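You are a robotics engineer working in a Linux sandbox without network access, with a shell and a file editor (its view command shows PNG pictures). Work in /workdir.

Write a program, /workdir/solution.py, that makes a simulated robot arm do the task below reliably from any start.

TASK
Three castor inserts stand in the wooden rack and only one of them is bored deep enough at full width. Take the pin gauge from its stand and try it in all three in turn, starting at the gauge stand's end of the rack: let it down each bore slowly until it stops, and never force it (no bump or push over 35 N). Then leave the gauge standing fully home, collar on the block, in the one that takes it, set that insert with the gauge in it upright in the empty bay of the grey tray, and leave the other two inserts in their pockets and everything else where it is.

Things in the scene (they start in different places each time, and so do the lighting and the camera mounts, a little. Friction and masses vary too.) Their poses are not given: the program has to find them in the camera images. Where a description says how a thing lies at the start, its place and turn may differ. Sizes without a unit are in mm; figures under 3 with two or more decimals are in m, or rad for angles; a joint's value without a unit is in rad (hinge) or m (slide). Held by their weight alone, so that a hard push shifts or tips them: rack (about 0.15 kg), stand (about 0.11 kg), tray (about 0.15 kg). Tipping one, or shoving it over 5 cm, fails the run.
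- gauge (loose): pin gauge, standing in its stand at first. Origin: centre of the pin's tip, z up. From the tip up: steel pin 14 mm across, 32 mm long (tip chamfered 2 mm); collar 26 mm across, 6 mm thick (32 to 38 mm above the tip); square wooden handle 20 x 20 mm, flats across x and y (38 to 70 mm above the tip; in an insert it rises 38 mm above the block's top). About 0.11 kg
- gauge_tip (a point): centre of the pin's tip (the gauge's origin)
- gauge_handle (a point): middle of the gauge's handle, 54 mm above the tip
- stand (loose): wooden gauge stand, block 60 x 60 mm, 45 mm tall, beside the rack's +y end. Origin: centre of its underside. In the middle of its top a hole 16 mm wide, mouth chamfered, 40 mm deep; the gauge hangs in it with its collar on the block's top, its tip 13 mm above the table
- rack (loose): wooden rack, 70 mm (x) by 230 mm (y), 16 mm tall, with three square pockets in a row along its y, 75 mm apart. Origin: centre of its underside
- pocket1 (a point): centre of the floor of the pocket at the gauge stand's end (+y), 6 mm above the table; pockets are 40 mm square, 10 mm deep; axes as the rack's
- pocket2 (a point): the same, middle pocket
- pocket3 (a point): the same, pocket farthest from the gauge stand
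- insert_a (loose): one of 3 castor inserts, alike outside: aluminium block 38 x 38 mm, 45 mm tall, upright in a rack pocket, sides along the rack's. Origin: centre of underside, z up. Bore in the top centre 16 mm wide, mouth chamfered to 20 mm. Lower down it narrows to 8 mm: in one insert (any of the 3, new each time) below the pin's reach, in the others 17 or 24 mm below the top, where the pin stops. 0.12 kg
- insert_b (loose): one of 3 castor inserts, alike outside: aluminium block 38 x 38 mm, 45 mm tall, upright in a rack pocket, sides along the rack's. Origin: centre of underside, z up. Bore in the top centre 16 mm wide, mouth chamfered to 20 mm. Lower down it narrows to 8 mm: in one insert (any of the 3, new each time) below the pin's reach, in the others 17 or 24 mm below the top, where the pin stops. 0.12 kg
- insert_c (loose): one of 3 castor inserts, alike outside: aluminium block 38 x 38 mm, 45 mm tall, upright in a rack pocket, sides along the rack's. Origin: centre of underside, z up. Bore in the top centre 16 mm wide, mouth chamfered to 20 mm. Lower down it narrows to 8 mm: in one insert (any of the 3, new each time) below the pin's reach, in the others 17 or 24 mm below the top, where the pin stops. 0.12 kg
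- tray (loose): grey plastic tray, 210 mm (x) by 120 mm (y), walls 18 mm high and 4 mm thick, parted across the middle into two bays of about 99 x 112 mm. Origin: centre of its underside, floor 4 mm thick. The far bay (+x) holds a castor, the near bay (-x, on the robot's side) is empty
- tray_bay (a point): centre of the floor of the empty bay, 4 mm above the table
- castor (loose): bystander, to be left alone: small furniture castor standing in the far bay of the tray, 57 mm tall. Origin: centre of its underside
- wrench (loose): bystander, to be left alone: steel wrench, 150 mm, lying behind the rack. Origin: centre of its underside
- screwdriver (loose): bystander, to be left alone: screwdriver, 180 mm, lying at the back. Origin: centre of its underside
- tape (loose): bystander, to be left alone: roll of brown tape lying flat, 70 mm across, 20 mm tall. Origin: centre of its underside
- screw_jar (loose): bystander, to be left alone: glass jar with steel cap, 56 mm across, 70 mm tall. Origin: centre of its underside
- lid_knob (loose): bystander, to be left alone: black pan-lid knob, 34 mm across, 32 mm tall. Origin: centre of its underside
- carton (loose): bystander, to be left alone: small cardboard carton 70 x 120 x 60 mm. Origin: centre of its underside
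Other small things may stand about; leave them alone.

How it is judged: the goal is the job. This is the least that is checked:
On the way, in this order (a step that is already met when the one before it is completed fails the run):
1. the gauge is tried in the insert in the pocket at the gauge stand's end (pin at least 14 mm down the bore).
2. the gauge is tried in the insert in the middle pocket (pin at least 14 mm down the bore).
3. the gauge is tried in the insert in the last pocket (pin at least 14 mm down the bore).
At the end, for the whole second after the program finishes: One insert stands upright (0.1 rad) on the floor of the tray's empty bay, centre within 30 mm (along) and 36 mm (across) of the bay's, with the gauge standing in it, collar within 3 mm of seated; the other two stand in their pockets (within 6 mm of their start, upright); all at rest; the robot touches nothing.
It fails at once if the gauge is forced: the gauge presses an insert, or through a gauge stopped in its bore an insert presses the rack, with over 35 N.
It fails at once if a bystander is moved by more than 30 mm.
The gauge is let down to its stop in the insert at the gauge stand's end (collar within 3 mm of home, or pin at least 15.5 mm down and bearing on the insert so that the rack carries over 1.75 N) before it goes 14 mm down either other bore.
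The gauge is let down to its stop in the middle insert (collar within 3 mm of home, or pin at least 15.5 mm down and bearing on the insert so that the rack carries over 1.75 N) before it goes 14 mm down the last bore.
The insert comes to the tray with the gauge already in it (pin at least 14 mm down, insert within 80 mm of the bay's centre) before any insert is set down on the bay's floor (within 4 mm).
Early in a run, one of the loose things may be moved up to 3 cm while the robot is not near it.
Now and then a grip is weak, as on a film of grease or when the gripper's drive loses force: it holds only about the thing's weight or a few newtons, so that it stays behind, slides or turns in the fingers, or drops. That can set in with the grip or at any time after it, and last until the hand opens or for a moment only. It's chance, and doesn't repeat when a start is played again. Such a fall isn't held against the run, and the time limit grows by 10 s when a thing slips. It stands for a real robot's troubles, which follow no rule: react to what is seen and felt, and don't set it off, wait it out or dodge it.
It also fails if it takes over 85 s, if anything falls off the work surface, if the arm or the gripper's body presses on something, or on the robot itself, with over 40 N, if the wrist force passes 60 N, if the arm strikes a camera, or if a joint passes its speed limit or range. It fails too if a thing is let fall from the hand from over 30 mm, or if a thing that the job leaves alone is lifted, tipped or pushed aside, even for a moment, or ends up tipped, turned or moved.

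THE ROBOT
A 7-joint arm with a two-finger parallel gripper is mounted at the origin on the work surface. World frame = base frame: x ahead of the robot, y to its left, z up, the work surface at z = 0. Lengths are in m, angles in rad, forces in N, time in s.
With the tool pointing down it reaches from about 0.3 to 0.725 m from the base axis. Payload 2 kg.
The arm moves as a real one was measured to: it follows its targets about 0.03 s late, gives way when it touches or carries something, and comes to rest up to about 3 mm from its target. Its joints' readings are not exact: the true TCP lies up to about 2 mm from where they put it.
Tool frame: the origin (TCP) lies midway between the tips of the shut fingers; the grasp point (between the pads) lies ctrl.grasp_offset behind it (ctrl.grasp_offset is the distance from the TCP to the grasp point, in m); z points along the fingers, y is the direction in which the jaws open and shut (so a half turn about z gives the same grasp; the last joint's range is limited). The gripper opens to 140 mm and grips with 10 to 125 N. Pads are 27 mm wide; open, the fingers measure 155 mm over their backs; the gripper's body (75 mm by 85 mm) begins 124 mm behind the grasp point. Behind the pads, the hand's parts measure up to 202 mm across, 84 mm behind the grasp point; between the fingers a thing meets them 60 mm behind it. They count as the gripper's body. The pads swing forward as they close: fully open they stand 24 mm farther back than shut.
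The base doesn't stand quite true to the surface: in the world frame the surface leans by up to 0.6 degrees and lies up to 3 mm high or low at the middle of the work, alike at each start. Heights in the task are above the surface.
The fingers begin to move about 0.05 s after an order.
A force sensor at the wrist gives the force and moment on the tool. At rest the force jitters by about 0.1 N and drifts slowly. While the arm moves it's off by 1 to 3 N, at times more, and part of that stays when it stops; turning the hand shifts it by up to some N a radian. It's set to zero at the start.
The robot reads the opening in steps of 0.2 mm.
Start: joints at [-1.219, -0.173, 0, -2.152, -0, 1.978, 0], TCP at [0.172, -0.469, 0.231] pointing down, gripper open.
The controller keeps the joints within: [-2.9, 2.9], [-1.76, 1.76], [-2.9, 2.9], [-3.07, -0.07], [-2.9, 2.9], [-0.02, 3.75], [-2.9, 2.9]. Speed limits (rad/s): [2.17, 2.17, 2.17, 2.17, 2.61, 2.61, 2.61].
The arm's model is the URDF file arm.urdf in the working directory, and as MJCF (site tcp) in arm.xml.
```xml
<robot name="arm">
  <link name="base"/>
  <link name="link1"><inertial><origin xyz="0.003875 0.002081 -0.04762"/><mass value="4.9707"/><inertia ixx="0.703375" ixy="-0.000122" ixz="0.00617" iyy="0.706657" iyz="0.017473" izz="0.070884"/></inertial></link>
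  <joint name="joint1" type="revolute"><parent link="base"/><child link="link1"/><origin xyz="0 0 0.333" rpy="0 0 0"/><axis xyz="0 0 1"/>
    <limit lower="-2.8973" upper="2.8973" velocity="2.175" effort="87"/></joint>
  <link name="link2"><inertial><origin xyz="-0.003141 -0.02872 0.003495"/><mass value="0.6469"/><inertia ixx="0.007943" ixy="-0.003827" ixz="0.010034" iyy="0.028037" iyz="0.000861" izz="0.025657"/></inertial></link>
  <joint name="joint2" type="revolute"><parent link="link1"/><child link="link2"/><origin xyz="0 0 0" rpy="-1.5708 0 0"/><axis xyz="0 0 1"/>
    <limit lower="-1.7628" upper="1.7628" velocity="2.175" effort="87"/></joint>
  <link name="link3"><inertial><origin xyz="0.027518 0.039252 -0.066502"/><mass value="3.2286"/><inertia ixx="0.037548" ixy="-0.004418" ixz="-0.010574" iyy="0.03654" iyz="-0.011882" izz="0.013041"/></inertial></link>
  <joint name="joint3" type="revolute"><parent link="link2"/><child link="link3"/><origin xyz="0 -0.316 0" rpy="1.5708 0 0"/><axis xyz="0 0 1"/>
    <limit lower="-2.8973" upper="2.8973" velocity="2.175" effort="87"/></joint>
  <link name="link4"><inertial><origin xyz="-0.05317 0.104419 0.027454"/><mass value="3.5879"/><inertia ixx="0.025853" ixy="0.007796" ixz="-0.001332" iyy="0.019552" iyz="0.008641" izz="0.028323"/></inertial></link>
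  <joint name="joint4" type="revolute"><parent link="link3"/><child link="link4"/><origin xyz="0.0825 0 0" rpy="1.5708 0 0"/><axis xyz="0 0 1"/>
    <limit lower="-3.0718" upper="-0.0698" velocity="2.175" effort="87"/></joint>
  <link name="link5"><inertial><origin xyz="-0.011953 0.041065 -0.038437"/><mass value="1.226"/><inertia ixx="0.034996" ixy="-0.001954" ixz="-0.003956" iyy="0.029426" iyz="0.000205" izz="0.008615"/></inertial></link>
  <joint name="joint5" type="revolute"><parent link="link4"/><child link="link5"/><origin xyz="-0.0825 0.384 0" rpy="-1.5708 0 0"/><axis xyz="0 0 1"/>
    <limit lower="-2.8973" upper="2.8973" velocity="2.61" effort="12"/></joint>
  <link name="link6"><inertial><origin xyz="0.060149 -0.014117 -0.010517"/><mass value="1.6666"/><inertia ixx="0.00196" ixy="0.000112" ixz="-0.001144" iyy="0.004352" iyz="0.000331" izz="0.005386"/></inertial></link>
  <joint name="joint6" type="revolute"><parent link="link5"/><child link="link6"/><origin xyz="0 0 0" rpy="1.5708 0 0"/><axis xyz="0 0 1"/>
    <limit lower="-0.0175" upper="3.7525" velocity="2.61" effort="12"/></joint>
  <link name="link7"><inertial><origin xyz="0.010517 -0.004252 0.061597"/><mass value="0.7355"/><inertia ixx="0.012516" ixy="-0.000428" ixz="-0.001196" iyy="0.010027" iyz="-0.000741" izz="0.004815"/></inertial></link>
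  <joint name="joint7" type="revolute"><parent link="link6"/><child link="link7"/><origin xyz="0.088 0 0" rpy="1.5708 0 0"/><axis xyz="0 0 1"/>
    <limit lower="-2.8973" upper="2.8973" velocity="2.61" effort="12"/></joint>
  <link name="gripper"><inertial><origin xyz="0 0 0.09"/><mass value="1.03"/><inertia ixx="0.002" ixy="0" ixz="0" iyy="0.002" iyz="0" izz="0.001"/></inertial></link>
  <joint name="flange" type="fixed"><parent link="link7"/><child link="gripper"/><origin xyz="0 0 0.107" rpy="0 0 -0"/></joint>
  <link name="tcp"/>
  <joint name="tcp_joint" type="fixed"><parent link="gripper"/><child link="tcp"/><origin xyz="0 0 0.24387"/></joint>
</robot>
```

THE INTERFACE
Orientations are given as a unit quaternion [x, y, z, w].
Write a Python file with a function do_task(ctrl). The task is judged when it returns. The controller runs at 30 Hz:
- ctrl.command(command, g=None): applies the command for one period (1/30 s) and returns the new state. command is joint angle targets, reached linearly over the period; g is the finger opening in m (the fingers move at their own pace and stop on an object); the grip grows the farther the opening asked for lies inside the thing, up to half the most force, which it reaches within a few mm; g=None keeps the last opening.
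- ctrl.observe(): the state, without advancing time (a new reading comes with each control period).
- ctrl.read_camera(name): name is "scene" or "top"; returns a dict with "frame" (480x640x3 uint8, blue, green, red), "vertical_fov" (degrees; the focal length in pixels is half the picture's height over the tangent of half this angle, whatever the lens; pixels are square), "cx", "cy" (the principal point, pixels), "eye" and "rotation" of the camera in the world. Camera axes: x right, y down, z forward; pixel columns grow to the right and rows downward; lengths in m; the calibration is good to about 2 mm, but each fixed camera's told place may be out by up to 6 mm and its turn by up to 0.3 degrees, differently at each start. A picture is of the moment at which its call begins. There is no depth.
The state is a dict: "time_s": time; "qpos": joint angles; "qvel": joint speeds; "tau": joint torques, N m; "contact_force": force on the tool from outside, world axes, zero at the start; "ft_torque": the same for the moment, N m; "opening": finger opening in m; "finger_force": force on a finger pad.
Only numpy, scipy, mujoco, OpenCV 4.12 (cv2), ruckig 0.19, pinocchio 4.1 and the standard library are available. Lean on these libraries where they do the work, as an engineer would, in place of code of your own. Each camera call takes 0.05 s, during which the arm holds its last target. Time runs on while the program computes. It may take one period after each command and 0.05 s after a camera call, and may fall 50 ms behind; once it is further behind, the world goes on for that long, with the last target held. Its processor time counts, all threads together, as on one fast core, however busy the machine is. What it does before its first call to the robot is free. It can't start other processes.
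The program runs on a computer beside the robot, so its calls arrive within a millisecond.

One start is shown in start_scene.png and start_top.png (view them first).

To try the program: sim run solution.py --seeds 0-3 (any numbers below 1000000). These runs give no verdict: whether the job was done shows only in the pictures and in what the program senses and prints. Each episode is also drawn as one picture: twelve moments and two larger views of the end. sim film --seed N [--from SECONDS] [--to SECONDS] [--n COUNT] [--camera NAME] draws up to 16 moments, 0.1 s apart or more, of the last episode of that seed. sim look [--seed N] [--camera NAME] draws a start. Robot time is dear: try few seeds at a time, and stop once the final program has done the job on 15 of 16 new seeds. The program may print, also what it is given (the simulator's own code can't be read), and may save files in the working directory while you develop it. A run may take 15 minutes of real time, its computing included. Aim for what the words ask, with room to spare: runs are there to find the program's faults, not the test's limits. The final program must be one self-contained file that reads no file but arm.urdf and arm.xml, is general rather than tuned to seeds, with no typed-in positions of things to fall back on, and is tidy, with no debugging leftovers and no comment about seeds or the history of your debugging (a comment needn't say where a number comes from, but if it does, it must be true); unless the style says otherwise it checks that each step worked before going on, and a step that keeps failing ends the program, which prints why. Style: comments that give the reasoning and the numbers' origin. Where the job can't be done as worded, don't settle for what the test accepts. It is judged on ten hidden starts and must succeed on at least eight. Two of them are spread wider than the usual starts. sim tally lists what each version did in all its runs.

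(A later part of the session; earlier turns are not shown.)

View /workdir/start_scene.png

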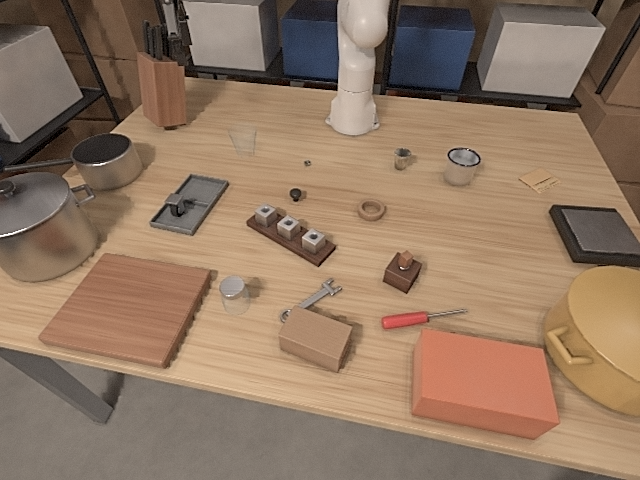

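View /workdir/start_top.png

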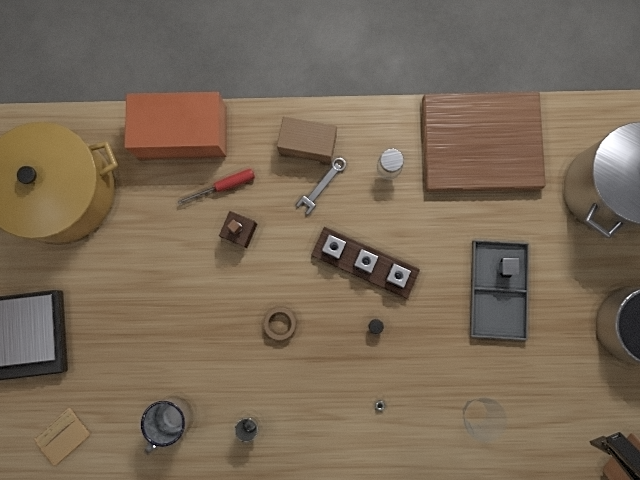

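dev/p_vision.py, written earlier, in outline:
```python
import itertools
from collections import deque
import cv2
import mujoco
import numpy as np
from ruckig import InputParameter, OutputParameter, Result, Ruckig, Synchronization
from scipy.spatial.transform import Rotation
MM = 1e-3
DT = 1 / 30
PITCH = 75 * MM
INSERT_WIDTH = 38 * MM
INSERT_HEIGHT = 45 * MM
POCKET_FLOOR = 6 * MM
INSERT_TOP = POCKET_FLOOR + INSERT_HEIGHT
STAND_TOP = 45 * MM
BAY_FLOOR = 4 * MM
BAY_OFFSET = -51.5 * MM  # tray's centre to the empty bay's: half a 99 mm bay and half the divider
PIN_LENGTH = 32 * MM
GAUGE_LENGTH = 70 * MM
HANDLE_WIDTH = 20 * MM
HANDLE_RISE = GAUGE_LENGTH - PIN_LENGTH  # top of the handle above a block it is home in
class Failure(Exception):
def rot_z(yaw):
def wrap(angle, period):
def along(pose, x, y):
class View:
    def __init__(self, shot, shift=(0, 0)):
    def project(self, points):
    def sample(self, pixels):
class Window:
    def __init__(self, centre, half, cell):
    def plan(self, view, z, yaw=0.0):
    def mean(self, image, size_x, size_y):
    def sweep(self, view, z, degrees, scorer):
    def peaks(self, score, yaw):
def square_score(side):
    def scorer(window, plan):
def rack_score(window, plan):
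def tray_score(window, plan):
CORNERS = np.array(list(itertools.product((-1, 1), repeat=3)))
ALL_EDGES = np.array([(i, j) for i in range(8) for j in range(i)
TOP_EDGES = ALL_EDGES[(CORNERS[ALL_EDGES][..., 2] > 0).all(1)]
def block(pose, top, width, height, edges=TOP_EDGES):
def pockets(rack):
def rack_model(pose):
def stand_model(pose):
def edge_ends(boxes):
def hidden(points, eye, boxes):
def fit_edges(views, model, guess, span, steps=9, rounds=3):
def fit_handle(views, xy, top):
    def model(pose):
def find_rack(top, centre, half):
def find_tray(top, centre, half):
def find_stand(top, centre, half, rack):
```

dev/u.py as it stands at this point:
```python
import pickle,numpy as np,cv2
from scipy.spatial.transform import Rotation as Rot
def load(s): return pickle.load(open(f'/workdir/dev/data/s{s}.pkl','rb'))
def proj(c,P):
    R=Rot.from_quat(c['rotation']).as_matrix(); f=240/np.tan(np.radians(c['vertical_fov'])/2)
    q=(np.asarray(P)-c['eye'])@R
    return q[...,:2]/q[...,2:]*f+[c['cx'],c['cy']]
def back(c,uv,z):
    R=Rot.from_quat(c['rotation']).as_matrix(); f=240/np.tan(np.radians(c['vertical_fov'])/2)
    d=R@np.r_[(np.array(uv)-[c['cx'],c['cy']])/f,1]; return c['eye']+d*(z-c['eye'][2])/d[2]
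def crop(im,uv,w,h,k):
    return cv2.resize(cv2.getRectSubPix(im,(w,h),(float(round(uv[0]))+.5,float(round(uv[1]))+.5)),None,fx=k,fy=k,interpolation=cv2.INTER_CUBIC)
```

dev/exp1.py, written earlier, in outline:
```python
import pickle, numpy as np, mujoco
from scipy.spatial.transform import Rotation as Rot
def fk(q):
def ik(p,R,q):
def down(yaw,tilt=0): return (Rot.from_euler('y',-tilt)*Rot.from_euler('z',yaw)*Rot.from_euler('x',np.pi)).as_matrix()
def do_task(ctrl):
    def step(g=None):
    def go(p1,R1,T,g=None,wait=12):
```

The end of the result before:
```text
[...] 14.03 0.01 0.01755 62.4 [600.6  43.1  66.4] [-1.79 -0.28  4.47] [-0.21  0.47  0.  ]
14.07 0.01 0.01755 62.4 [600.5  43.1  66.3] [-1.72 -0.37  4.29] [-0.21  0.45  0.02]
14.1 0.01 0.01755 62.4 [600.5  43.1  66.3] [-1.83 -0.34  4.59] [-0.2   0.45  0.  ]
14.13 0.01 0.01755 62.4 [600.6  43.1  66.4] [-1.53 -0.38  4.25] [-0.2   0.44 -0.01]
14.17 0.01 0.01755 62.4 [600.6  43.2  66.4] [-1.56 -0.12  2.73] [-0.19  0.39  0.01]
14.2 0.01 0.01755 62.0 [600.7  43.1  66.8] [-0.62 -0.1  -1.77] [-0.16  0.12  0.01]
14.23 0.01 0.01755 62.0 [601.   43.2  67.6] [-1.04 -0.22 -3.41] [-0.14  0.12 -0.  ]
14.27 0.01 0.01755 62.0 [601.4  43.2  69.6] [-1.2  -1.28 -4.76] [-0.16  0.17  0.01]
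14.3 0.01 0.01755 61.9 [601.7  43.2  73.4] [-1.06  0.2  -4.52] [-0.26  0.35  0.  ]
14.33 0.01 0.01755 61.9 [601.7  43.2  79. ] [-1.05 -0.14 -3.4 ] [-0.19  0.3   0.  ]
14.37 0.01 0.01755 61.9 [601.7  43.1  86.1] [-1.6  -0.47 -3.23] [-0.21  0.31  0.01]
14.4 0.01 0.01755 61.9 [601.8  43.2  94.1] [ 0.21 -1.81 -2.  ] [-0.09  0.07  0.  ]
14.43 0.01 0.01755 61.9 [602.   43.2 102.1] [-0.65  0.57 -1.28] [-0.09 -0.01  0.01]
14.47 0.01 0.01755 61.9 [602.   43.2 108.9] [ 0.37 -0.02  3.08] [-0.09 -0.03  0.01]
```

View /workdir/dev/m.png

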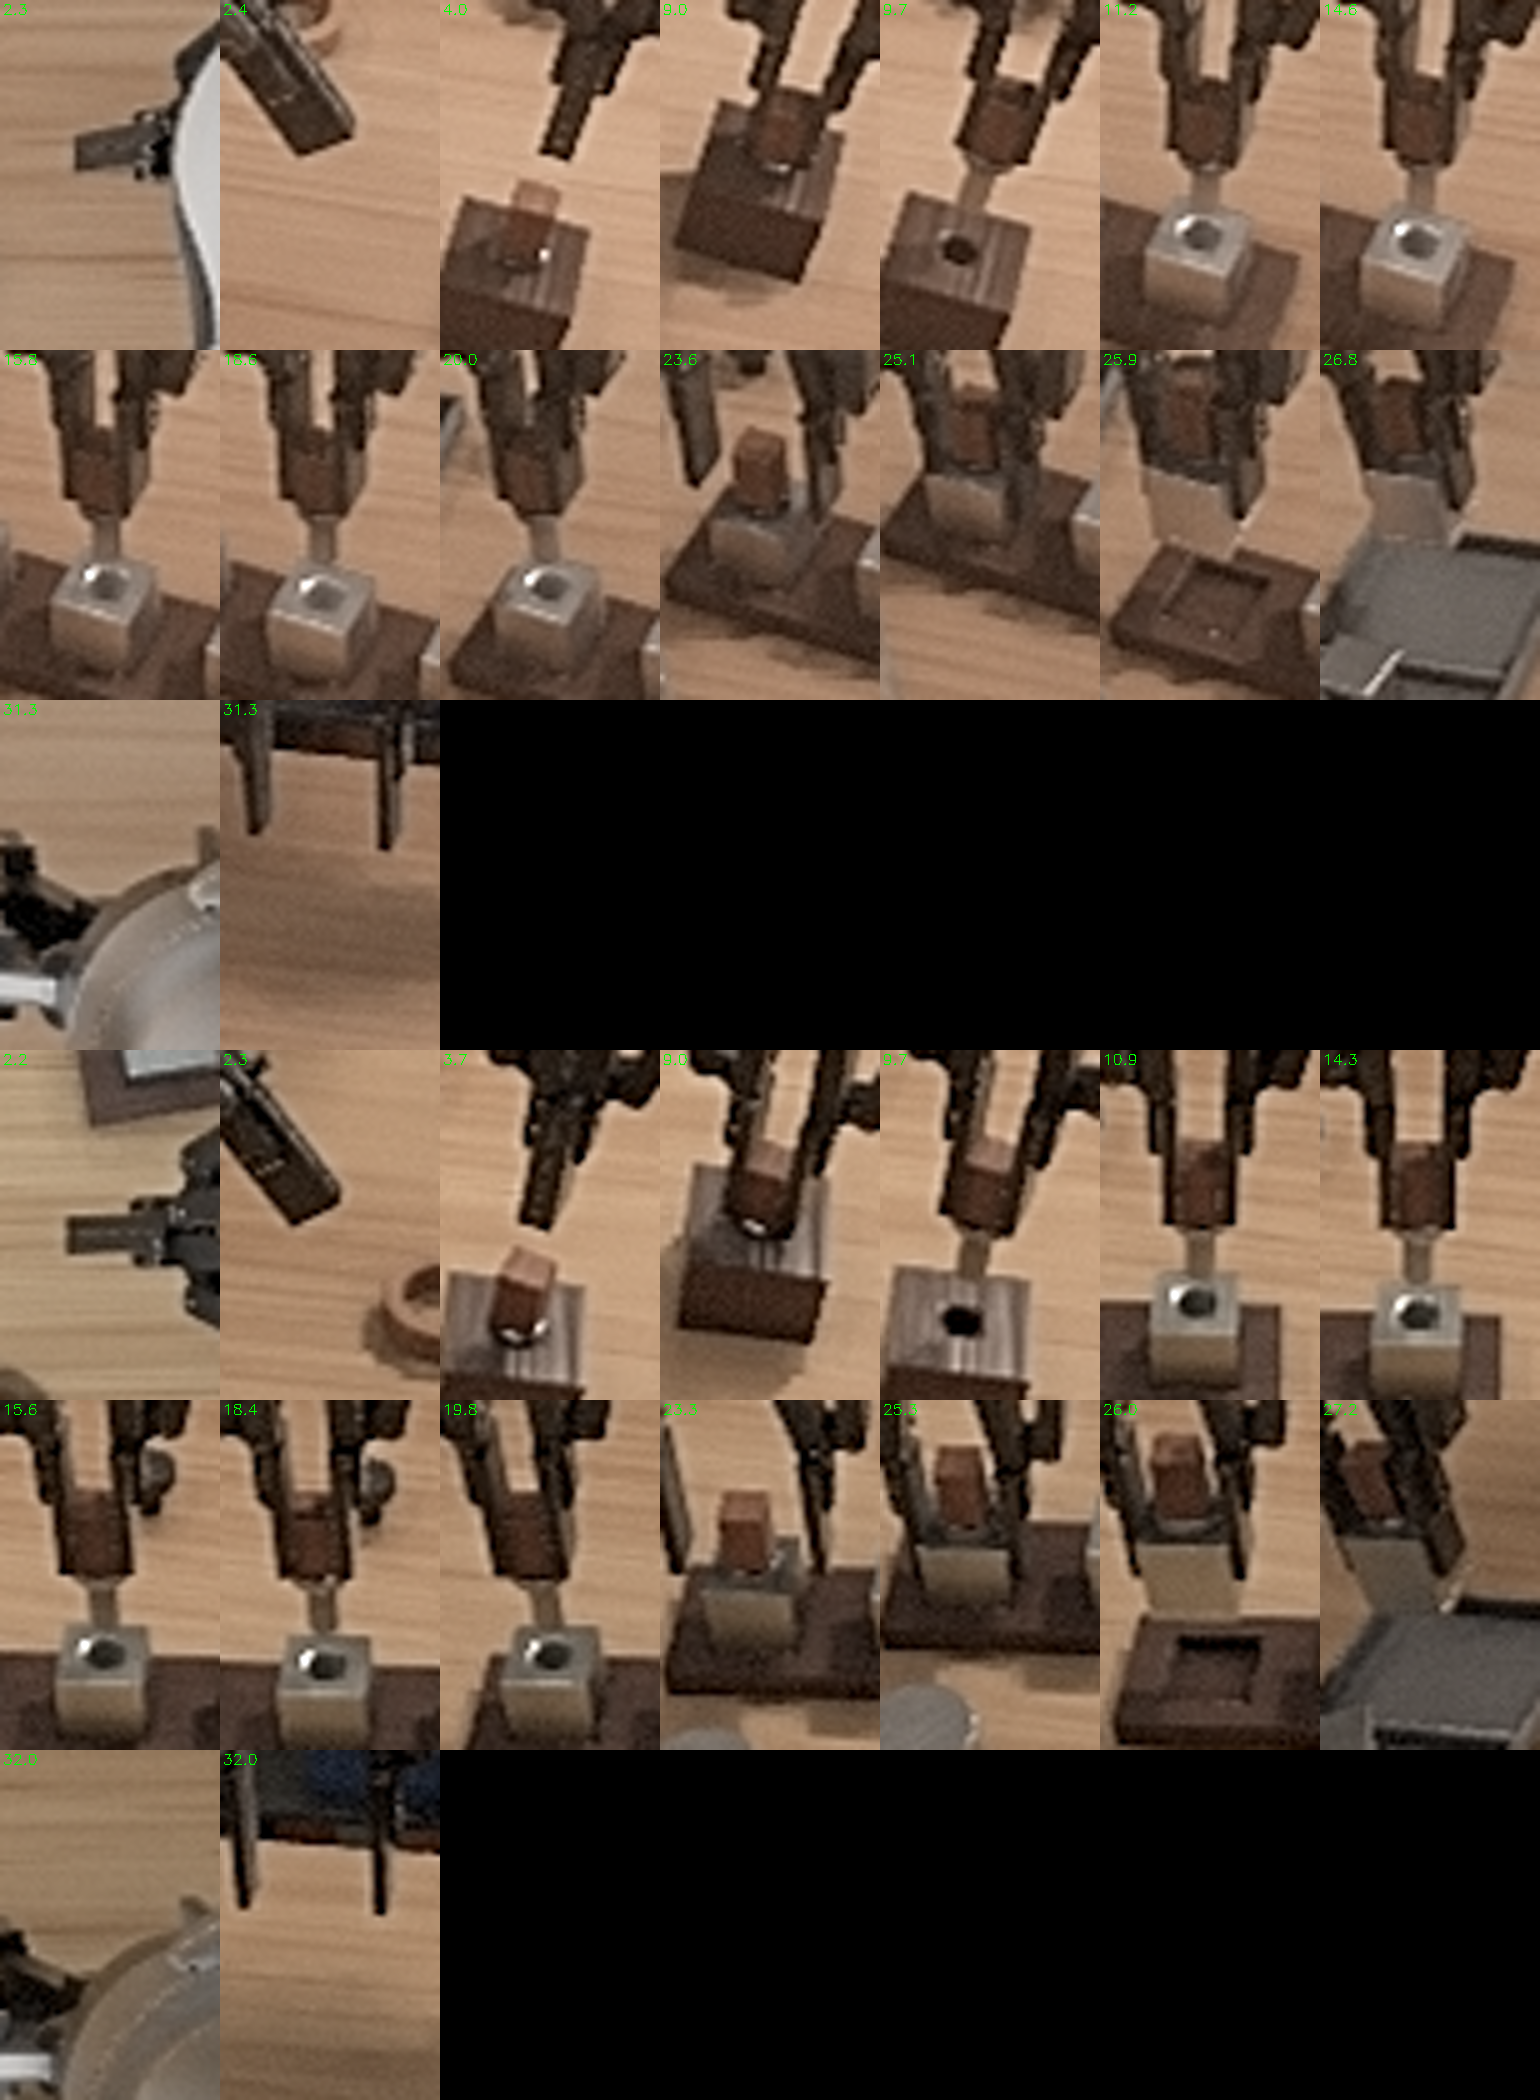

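```bash
cd /workdir; cat > dev/moved.py <<'E'
import sys; sys.path.insert(0,'dev')
import pickle,io,contextlib
from p_vision import *
np.set_printoptions(precision=1,suppress=True)
for s in sys.argv[1:]:
    log,pics=pickle.load(open(f'dev/data/run{s}.pkl','rb'))
    tops=[View(p[2]) for p in pics if p[0]=='top']; a,b=tops[0],tops[-1]
    with contextlib.redirect_stdout(io.StringIO()):
        r=find_rack(a,(.52,0),.36); st,h=find_stand(a,(.52,r[1]+.25),.3,r); tr=find_tray(a,(.5,r[1]-.3),.36); tr2=find_tray(b,tr[:2],.2)
    st2,q=fit_edges([b],stand_model,st,[.006,.006,.1],13,4)
    out=[]
    for p in pockets(r):
        m=lambda p:[block(p,INSERT_TOP,.038,.045)]
        p1,_=fit_edges([a],m,p,[.002,.002,.05]); p2,q2=fit_edges([b],m,p,[.006,.006,.1],13,4)
        out.append((1e3*(p2-p1)[:2]) if q2>.85 else '-')
    print(s,'stand',1e3*(st2-st)[:2],round(np.degrees(st2-st)[2],1),round(q,2),'inserts',*out,'tray',None if tr2 is None else 1e3*(tr2-tr)[:2])
E
python dev/moved.py 0 1;  python - <<'E'
import sys; sys.path.insert(0,'dev')
from u import *
from exp1 import fk
log,pics=pickle.load(open('dev/data/run0.pkl','rb'))
for q,g,s in log:
    if 11.6<s['time_s']<12.6: print(round(s['time_s'],2),np.round(1e3*fk(s['qpos'])[0],1),np.round(s['contact_force'],2),np.round(s['ft_torque'],2))
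log1,pics1=pickle.load(open('dev/data/run1.pkl','rb'))
for q,g,s in log1:
    if 7.9<s['time_s']<8.8: print(round(s['time_s'],2),s['opening'],s['finger_force'],np.round(s['contact_force'],2),np.round(s['ft_torque'],2))
from p_vision import *
_,pe=pickle.load(open('dev/data/exp1.pkl','rb'))
T=[(pe[2][0],pe[2][1]['top']),(pe[3][0],pe[3][1]['top']),pics[2][1:]]; S=[(pe[i][0],pe[i][1]['scene']) for i in (1,2,3,5)]+[pics[3][1:],pics[4][1:]]
ims=[]
for L,sh in ((T,(-1.8,-3.3)),(S,(.3,-3.7))):
  for st,d in L:
    v=View(d,sh); p,R=fk(st['qpos']); c=np.round(v.project(p)).astype(int); k=12
    im=cv2.resize(d['frame'][c[1]-16:c[1]+16,c[0]-16:c[0]+16],None,fx=k,fy=k,interpolation=cv2.INTER_NEAREST)
    half=np.array([13.5,7.5,14])*MM
    for e in v.project((p+(CORNERS*half-[0,0,half[2]])@R.T)[ALL_EDGES]):
        e=np.round((e-c+16.5)*k).astype(int).tolist(); cv2.line(im,e[0],e[1],(0,255,0))
    ims.append(im)
cv2.imwrite('dev/m.png',np.vstack([np.hstack(ims[i:i+3]) for i in (0,3,6)]))
E
```

View /workdir/dev/m.png

```text
0 stand [2.9 2.6] -1.9 0.87 inserts [1. 1.] [0.4 1.4] - tray [0. 0.]
1 stand [1.4 2.6] -0.8 0.65 inserts [1. 1.] [1.  1.4] - tray [0. 0.]
11.63 [599.8  43.2  97.4] [-0.72 -0.84 -0.06] [-0.11  0.04  0.01]
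11.67 [600.1  43.3  95.4] [-0.58 -0.85 -1.14] [-0.08  0.02  0.01]
11.7 [600.4  43.3  93.8] [-0.7  -0.7  -1.77] [-0.09  0.04 -0.  ]
11.73 [600.5  43.3  92.6] [ 0.43 -0.71 -1.98] [-0.1   0.01  0.  ]
11.77 [600.5  43.3  92. ] [-0.57 -0.51 -1.99] [-0.09  0.04  0.01]
11.8 [600.5  43.3  91.8] [-0.67 -0.17 -1.24] [-0.11  0.09  0.01]
11.83 [600.6  43.3  91.9] [-0.61 -0.18 -1.12] [-0.07  0.02  0.02]
11.87 [600.6  43.3  91.9] [-0.67 -0.42 -0.95] [-0.09  0.05  0.  ]
11.9 [600.6  43.3  91.8] [-0.17 -0.27 -1.1 ] [-0.08  0.03 -0.  ]
11.93 [600.4  43.3  91.5] [ 0.08 -0.44 -0.87] [-0.09  0.04  0.01]
11.97 [600.3  43.3  91.3] [-0.36 -0.13 -1.27] [-0.09  0.05  0.01]
12.0 [600.   43.3  90.8] [-0.34 -0.41 -1.39] [-0.08  0.04  0.01]
12.03 [599.8  43.3  90.4] [-0.76 -0.76 -1.51] [-0.1   0.07  0.01]
12.07 [599.7  43.2  89.9] [-0.43 -0.39 -1.31] [-0.1   0.09 -0.  ]
12.1 [599.7  43.3  89.4] [-0.81 -0.32 -1.48] [-0.11  0.09  0.  ]
12.13 [599.7  43.2  88.9] [-0.71 -0.27 -1.35] [-0.11  0.1  -0.  ]
12.17 [599.8  43.2  88.4] [-0.59 -0.56 -1.18] [-0.2   0.05  0.01]
12.2 [599.9  43.2  88. ] [-0.43 -0.62 -0.64] [-0.19  0.06  0.01]
12.23 [600.   43.2  87.5] [-0.65 -0.04 -0.91] [-0.17  0.07  0.01]
12.27 [600.1  43.2  87. ] [-1.01 -0.35 -1.24] [-0.18  0.08  0.  ]
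12.3 [600.2  43.3  86.5] [-1.02  0.02 -1.38] [-0.17  0.08  0.  ]
12.33 [600.2  43.3  86. ] [-0.56  0.13 -0.61] [-0.18  0.09 -0.01]
12.37 [600.2  43.2  85.5] [-0.61 -0.02 -1.28] [-0.17  0.07  0.  ]
12.4 [600.3  43.2  85.1] [-1.26 -0.03 -1.23] [-0.16  0.08  0.  ]
12.43 [600.2  43.2  84.6] [-1.06 -0.03 -0.9 ] [-0.17  0.08  0.01]
12.47 [600.2  43.2  84.2] [-0.99  0.34 -0.89] [-0.17  0.07  0.01]
12.5 [600.2  43.2  83.8] [-0.53  0.06 -0.98] [-0.16  0.08  0.01]
12.53 [600.2  43.3  83.3] [-0.62  0.49 -0.75] [-0.18  0.06 -0.  ]
12.57 [600.2  43.3  82.8] [-0.63  0.47 -1.17] [-0.17  0.07 -0.  ]
7.91 0.0441 0.0 [0.42 0.29 0.05] [-0.08  0.05  0.  ]
7.94 0.041625 0.0 [0.37 0.29 0.16] [-0.07  0.04  0.02]
7.97 0.033975 0.0 [ 0.38  0.32 -0.  ] [-0.08  0.04  0.02]
8.01 0.0315 0.0 [0.15 0.43 0.19] [-0.07  0.03  0.  ]
8.04 0.0306 0.4668508283793926 [-0.5  -0.95  1.27] [-0.45  0.17  0.01]
8.07 0.03015 0.3788419347256422 [-0.57 -0.32  0.99] [-0.34  0.14  0.  ]
8.11 0.0297 0.2868421096354723 [-0.41 -0.06  0.68] [-0.23  0.15  0.01]
8.14 0.029249999999999998 0.3271109517663717 [-0.37 -0.43  1.01] [-0.33  0.18 -0.  ]
8.18 0.0288 0.31986876390874386 [-0.48 -0.04  0.99] [-0.28  0.14  0.01]
8.21 0.028125 0.3307234961539507 [-0.57 -0.12  0.47] [-0.32  0.16  0.01]
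8.24 0.027674999999999998 0.34815757535398006 [-0.68 -0.28  0.78] [-0.3   0.16  0.  ]
8.28 0.027225 0.33093214966356754 [-0.89 -0.21  0.76] [-0.28  0.15  0.01]
8.31 0.026775 0.3531658463180065 [-0.73 -0.19  1.12] [-0.33  0.16  0.01]
8.34 0.026099999999999998 0.34400448203086853 [-0.24 -0.6   0.82] [-0.31  0.15  0.01]
8.38 0.02565 0.35786278545856476 [-0.71 -0.46  1.18] [-0.33  0.16  0.01]
8.41 0.0252 0.3630692046135664 [-0.42 -0.37  0.96] [-0.32  0.17  0.02]
8.44 0.024749999999999998 0.3599685709923506 [-0.76 -0.26  0.73] [-0.32  0.17 -0.02]
8.47 0.0243 0.3713226970285177 [-0.39 -0.47  0.6 ] [-0.32  0.16  0.  ]
8.51 0.023625 0.3682773560285568 [-0.53 -0.55  0.95] [-0.34  0.17  0.02]
8.54 0.023174999999999998 0.37453056313097477 [-0.72 -0.22  0.64] [-0.35  0.16  0.01]
8.57 0.022725 0.3776351921260357 [-0.54 -0.53  0.73] [-0.35  0.17  0.  ]
8.61 0.022275 0.37829973734915257 [-0.59 -0.22  0.82] [-0.33  0.17  0.02]
8.64 0.0216 0.38383355364203453 [-0.81 -0.46  0.96] [-0.34  0.16  0.02]
8.68 0.02115 0.3840425983071327 [-0.73 -0.5   0.75] [-0.34  0.18  0.01]
8.71 0.0207 0.3871600516140461 [-0.62 -0.75  0.77] [-0.35  0.16 -0.01]
8.74 0.02025 0.3877339046448469 [-0.55 -0.66  0.74] [-0.35  0.18  0.01]
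8.78 0.019799999999999998 5.131335407495499 [-0.34 -0.51  1.56] [-0.47  0.25  0.02]
```

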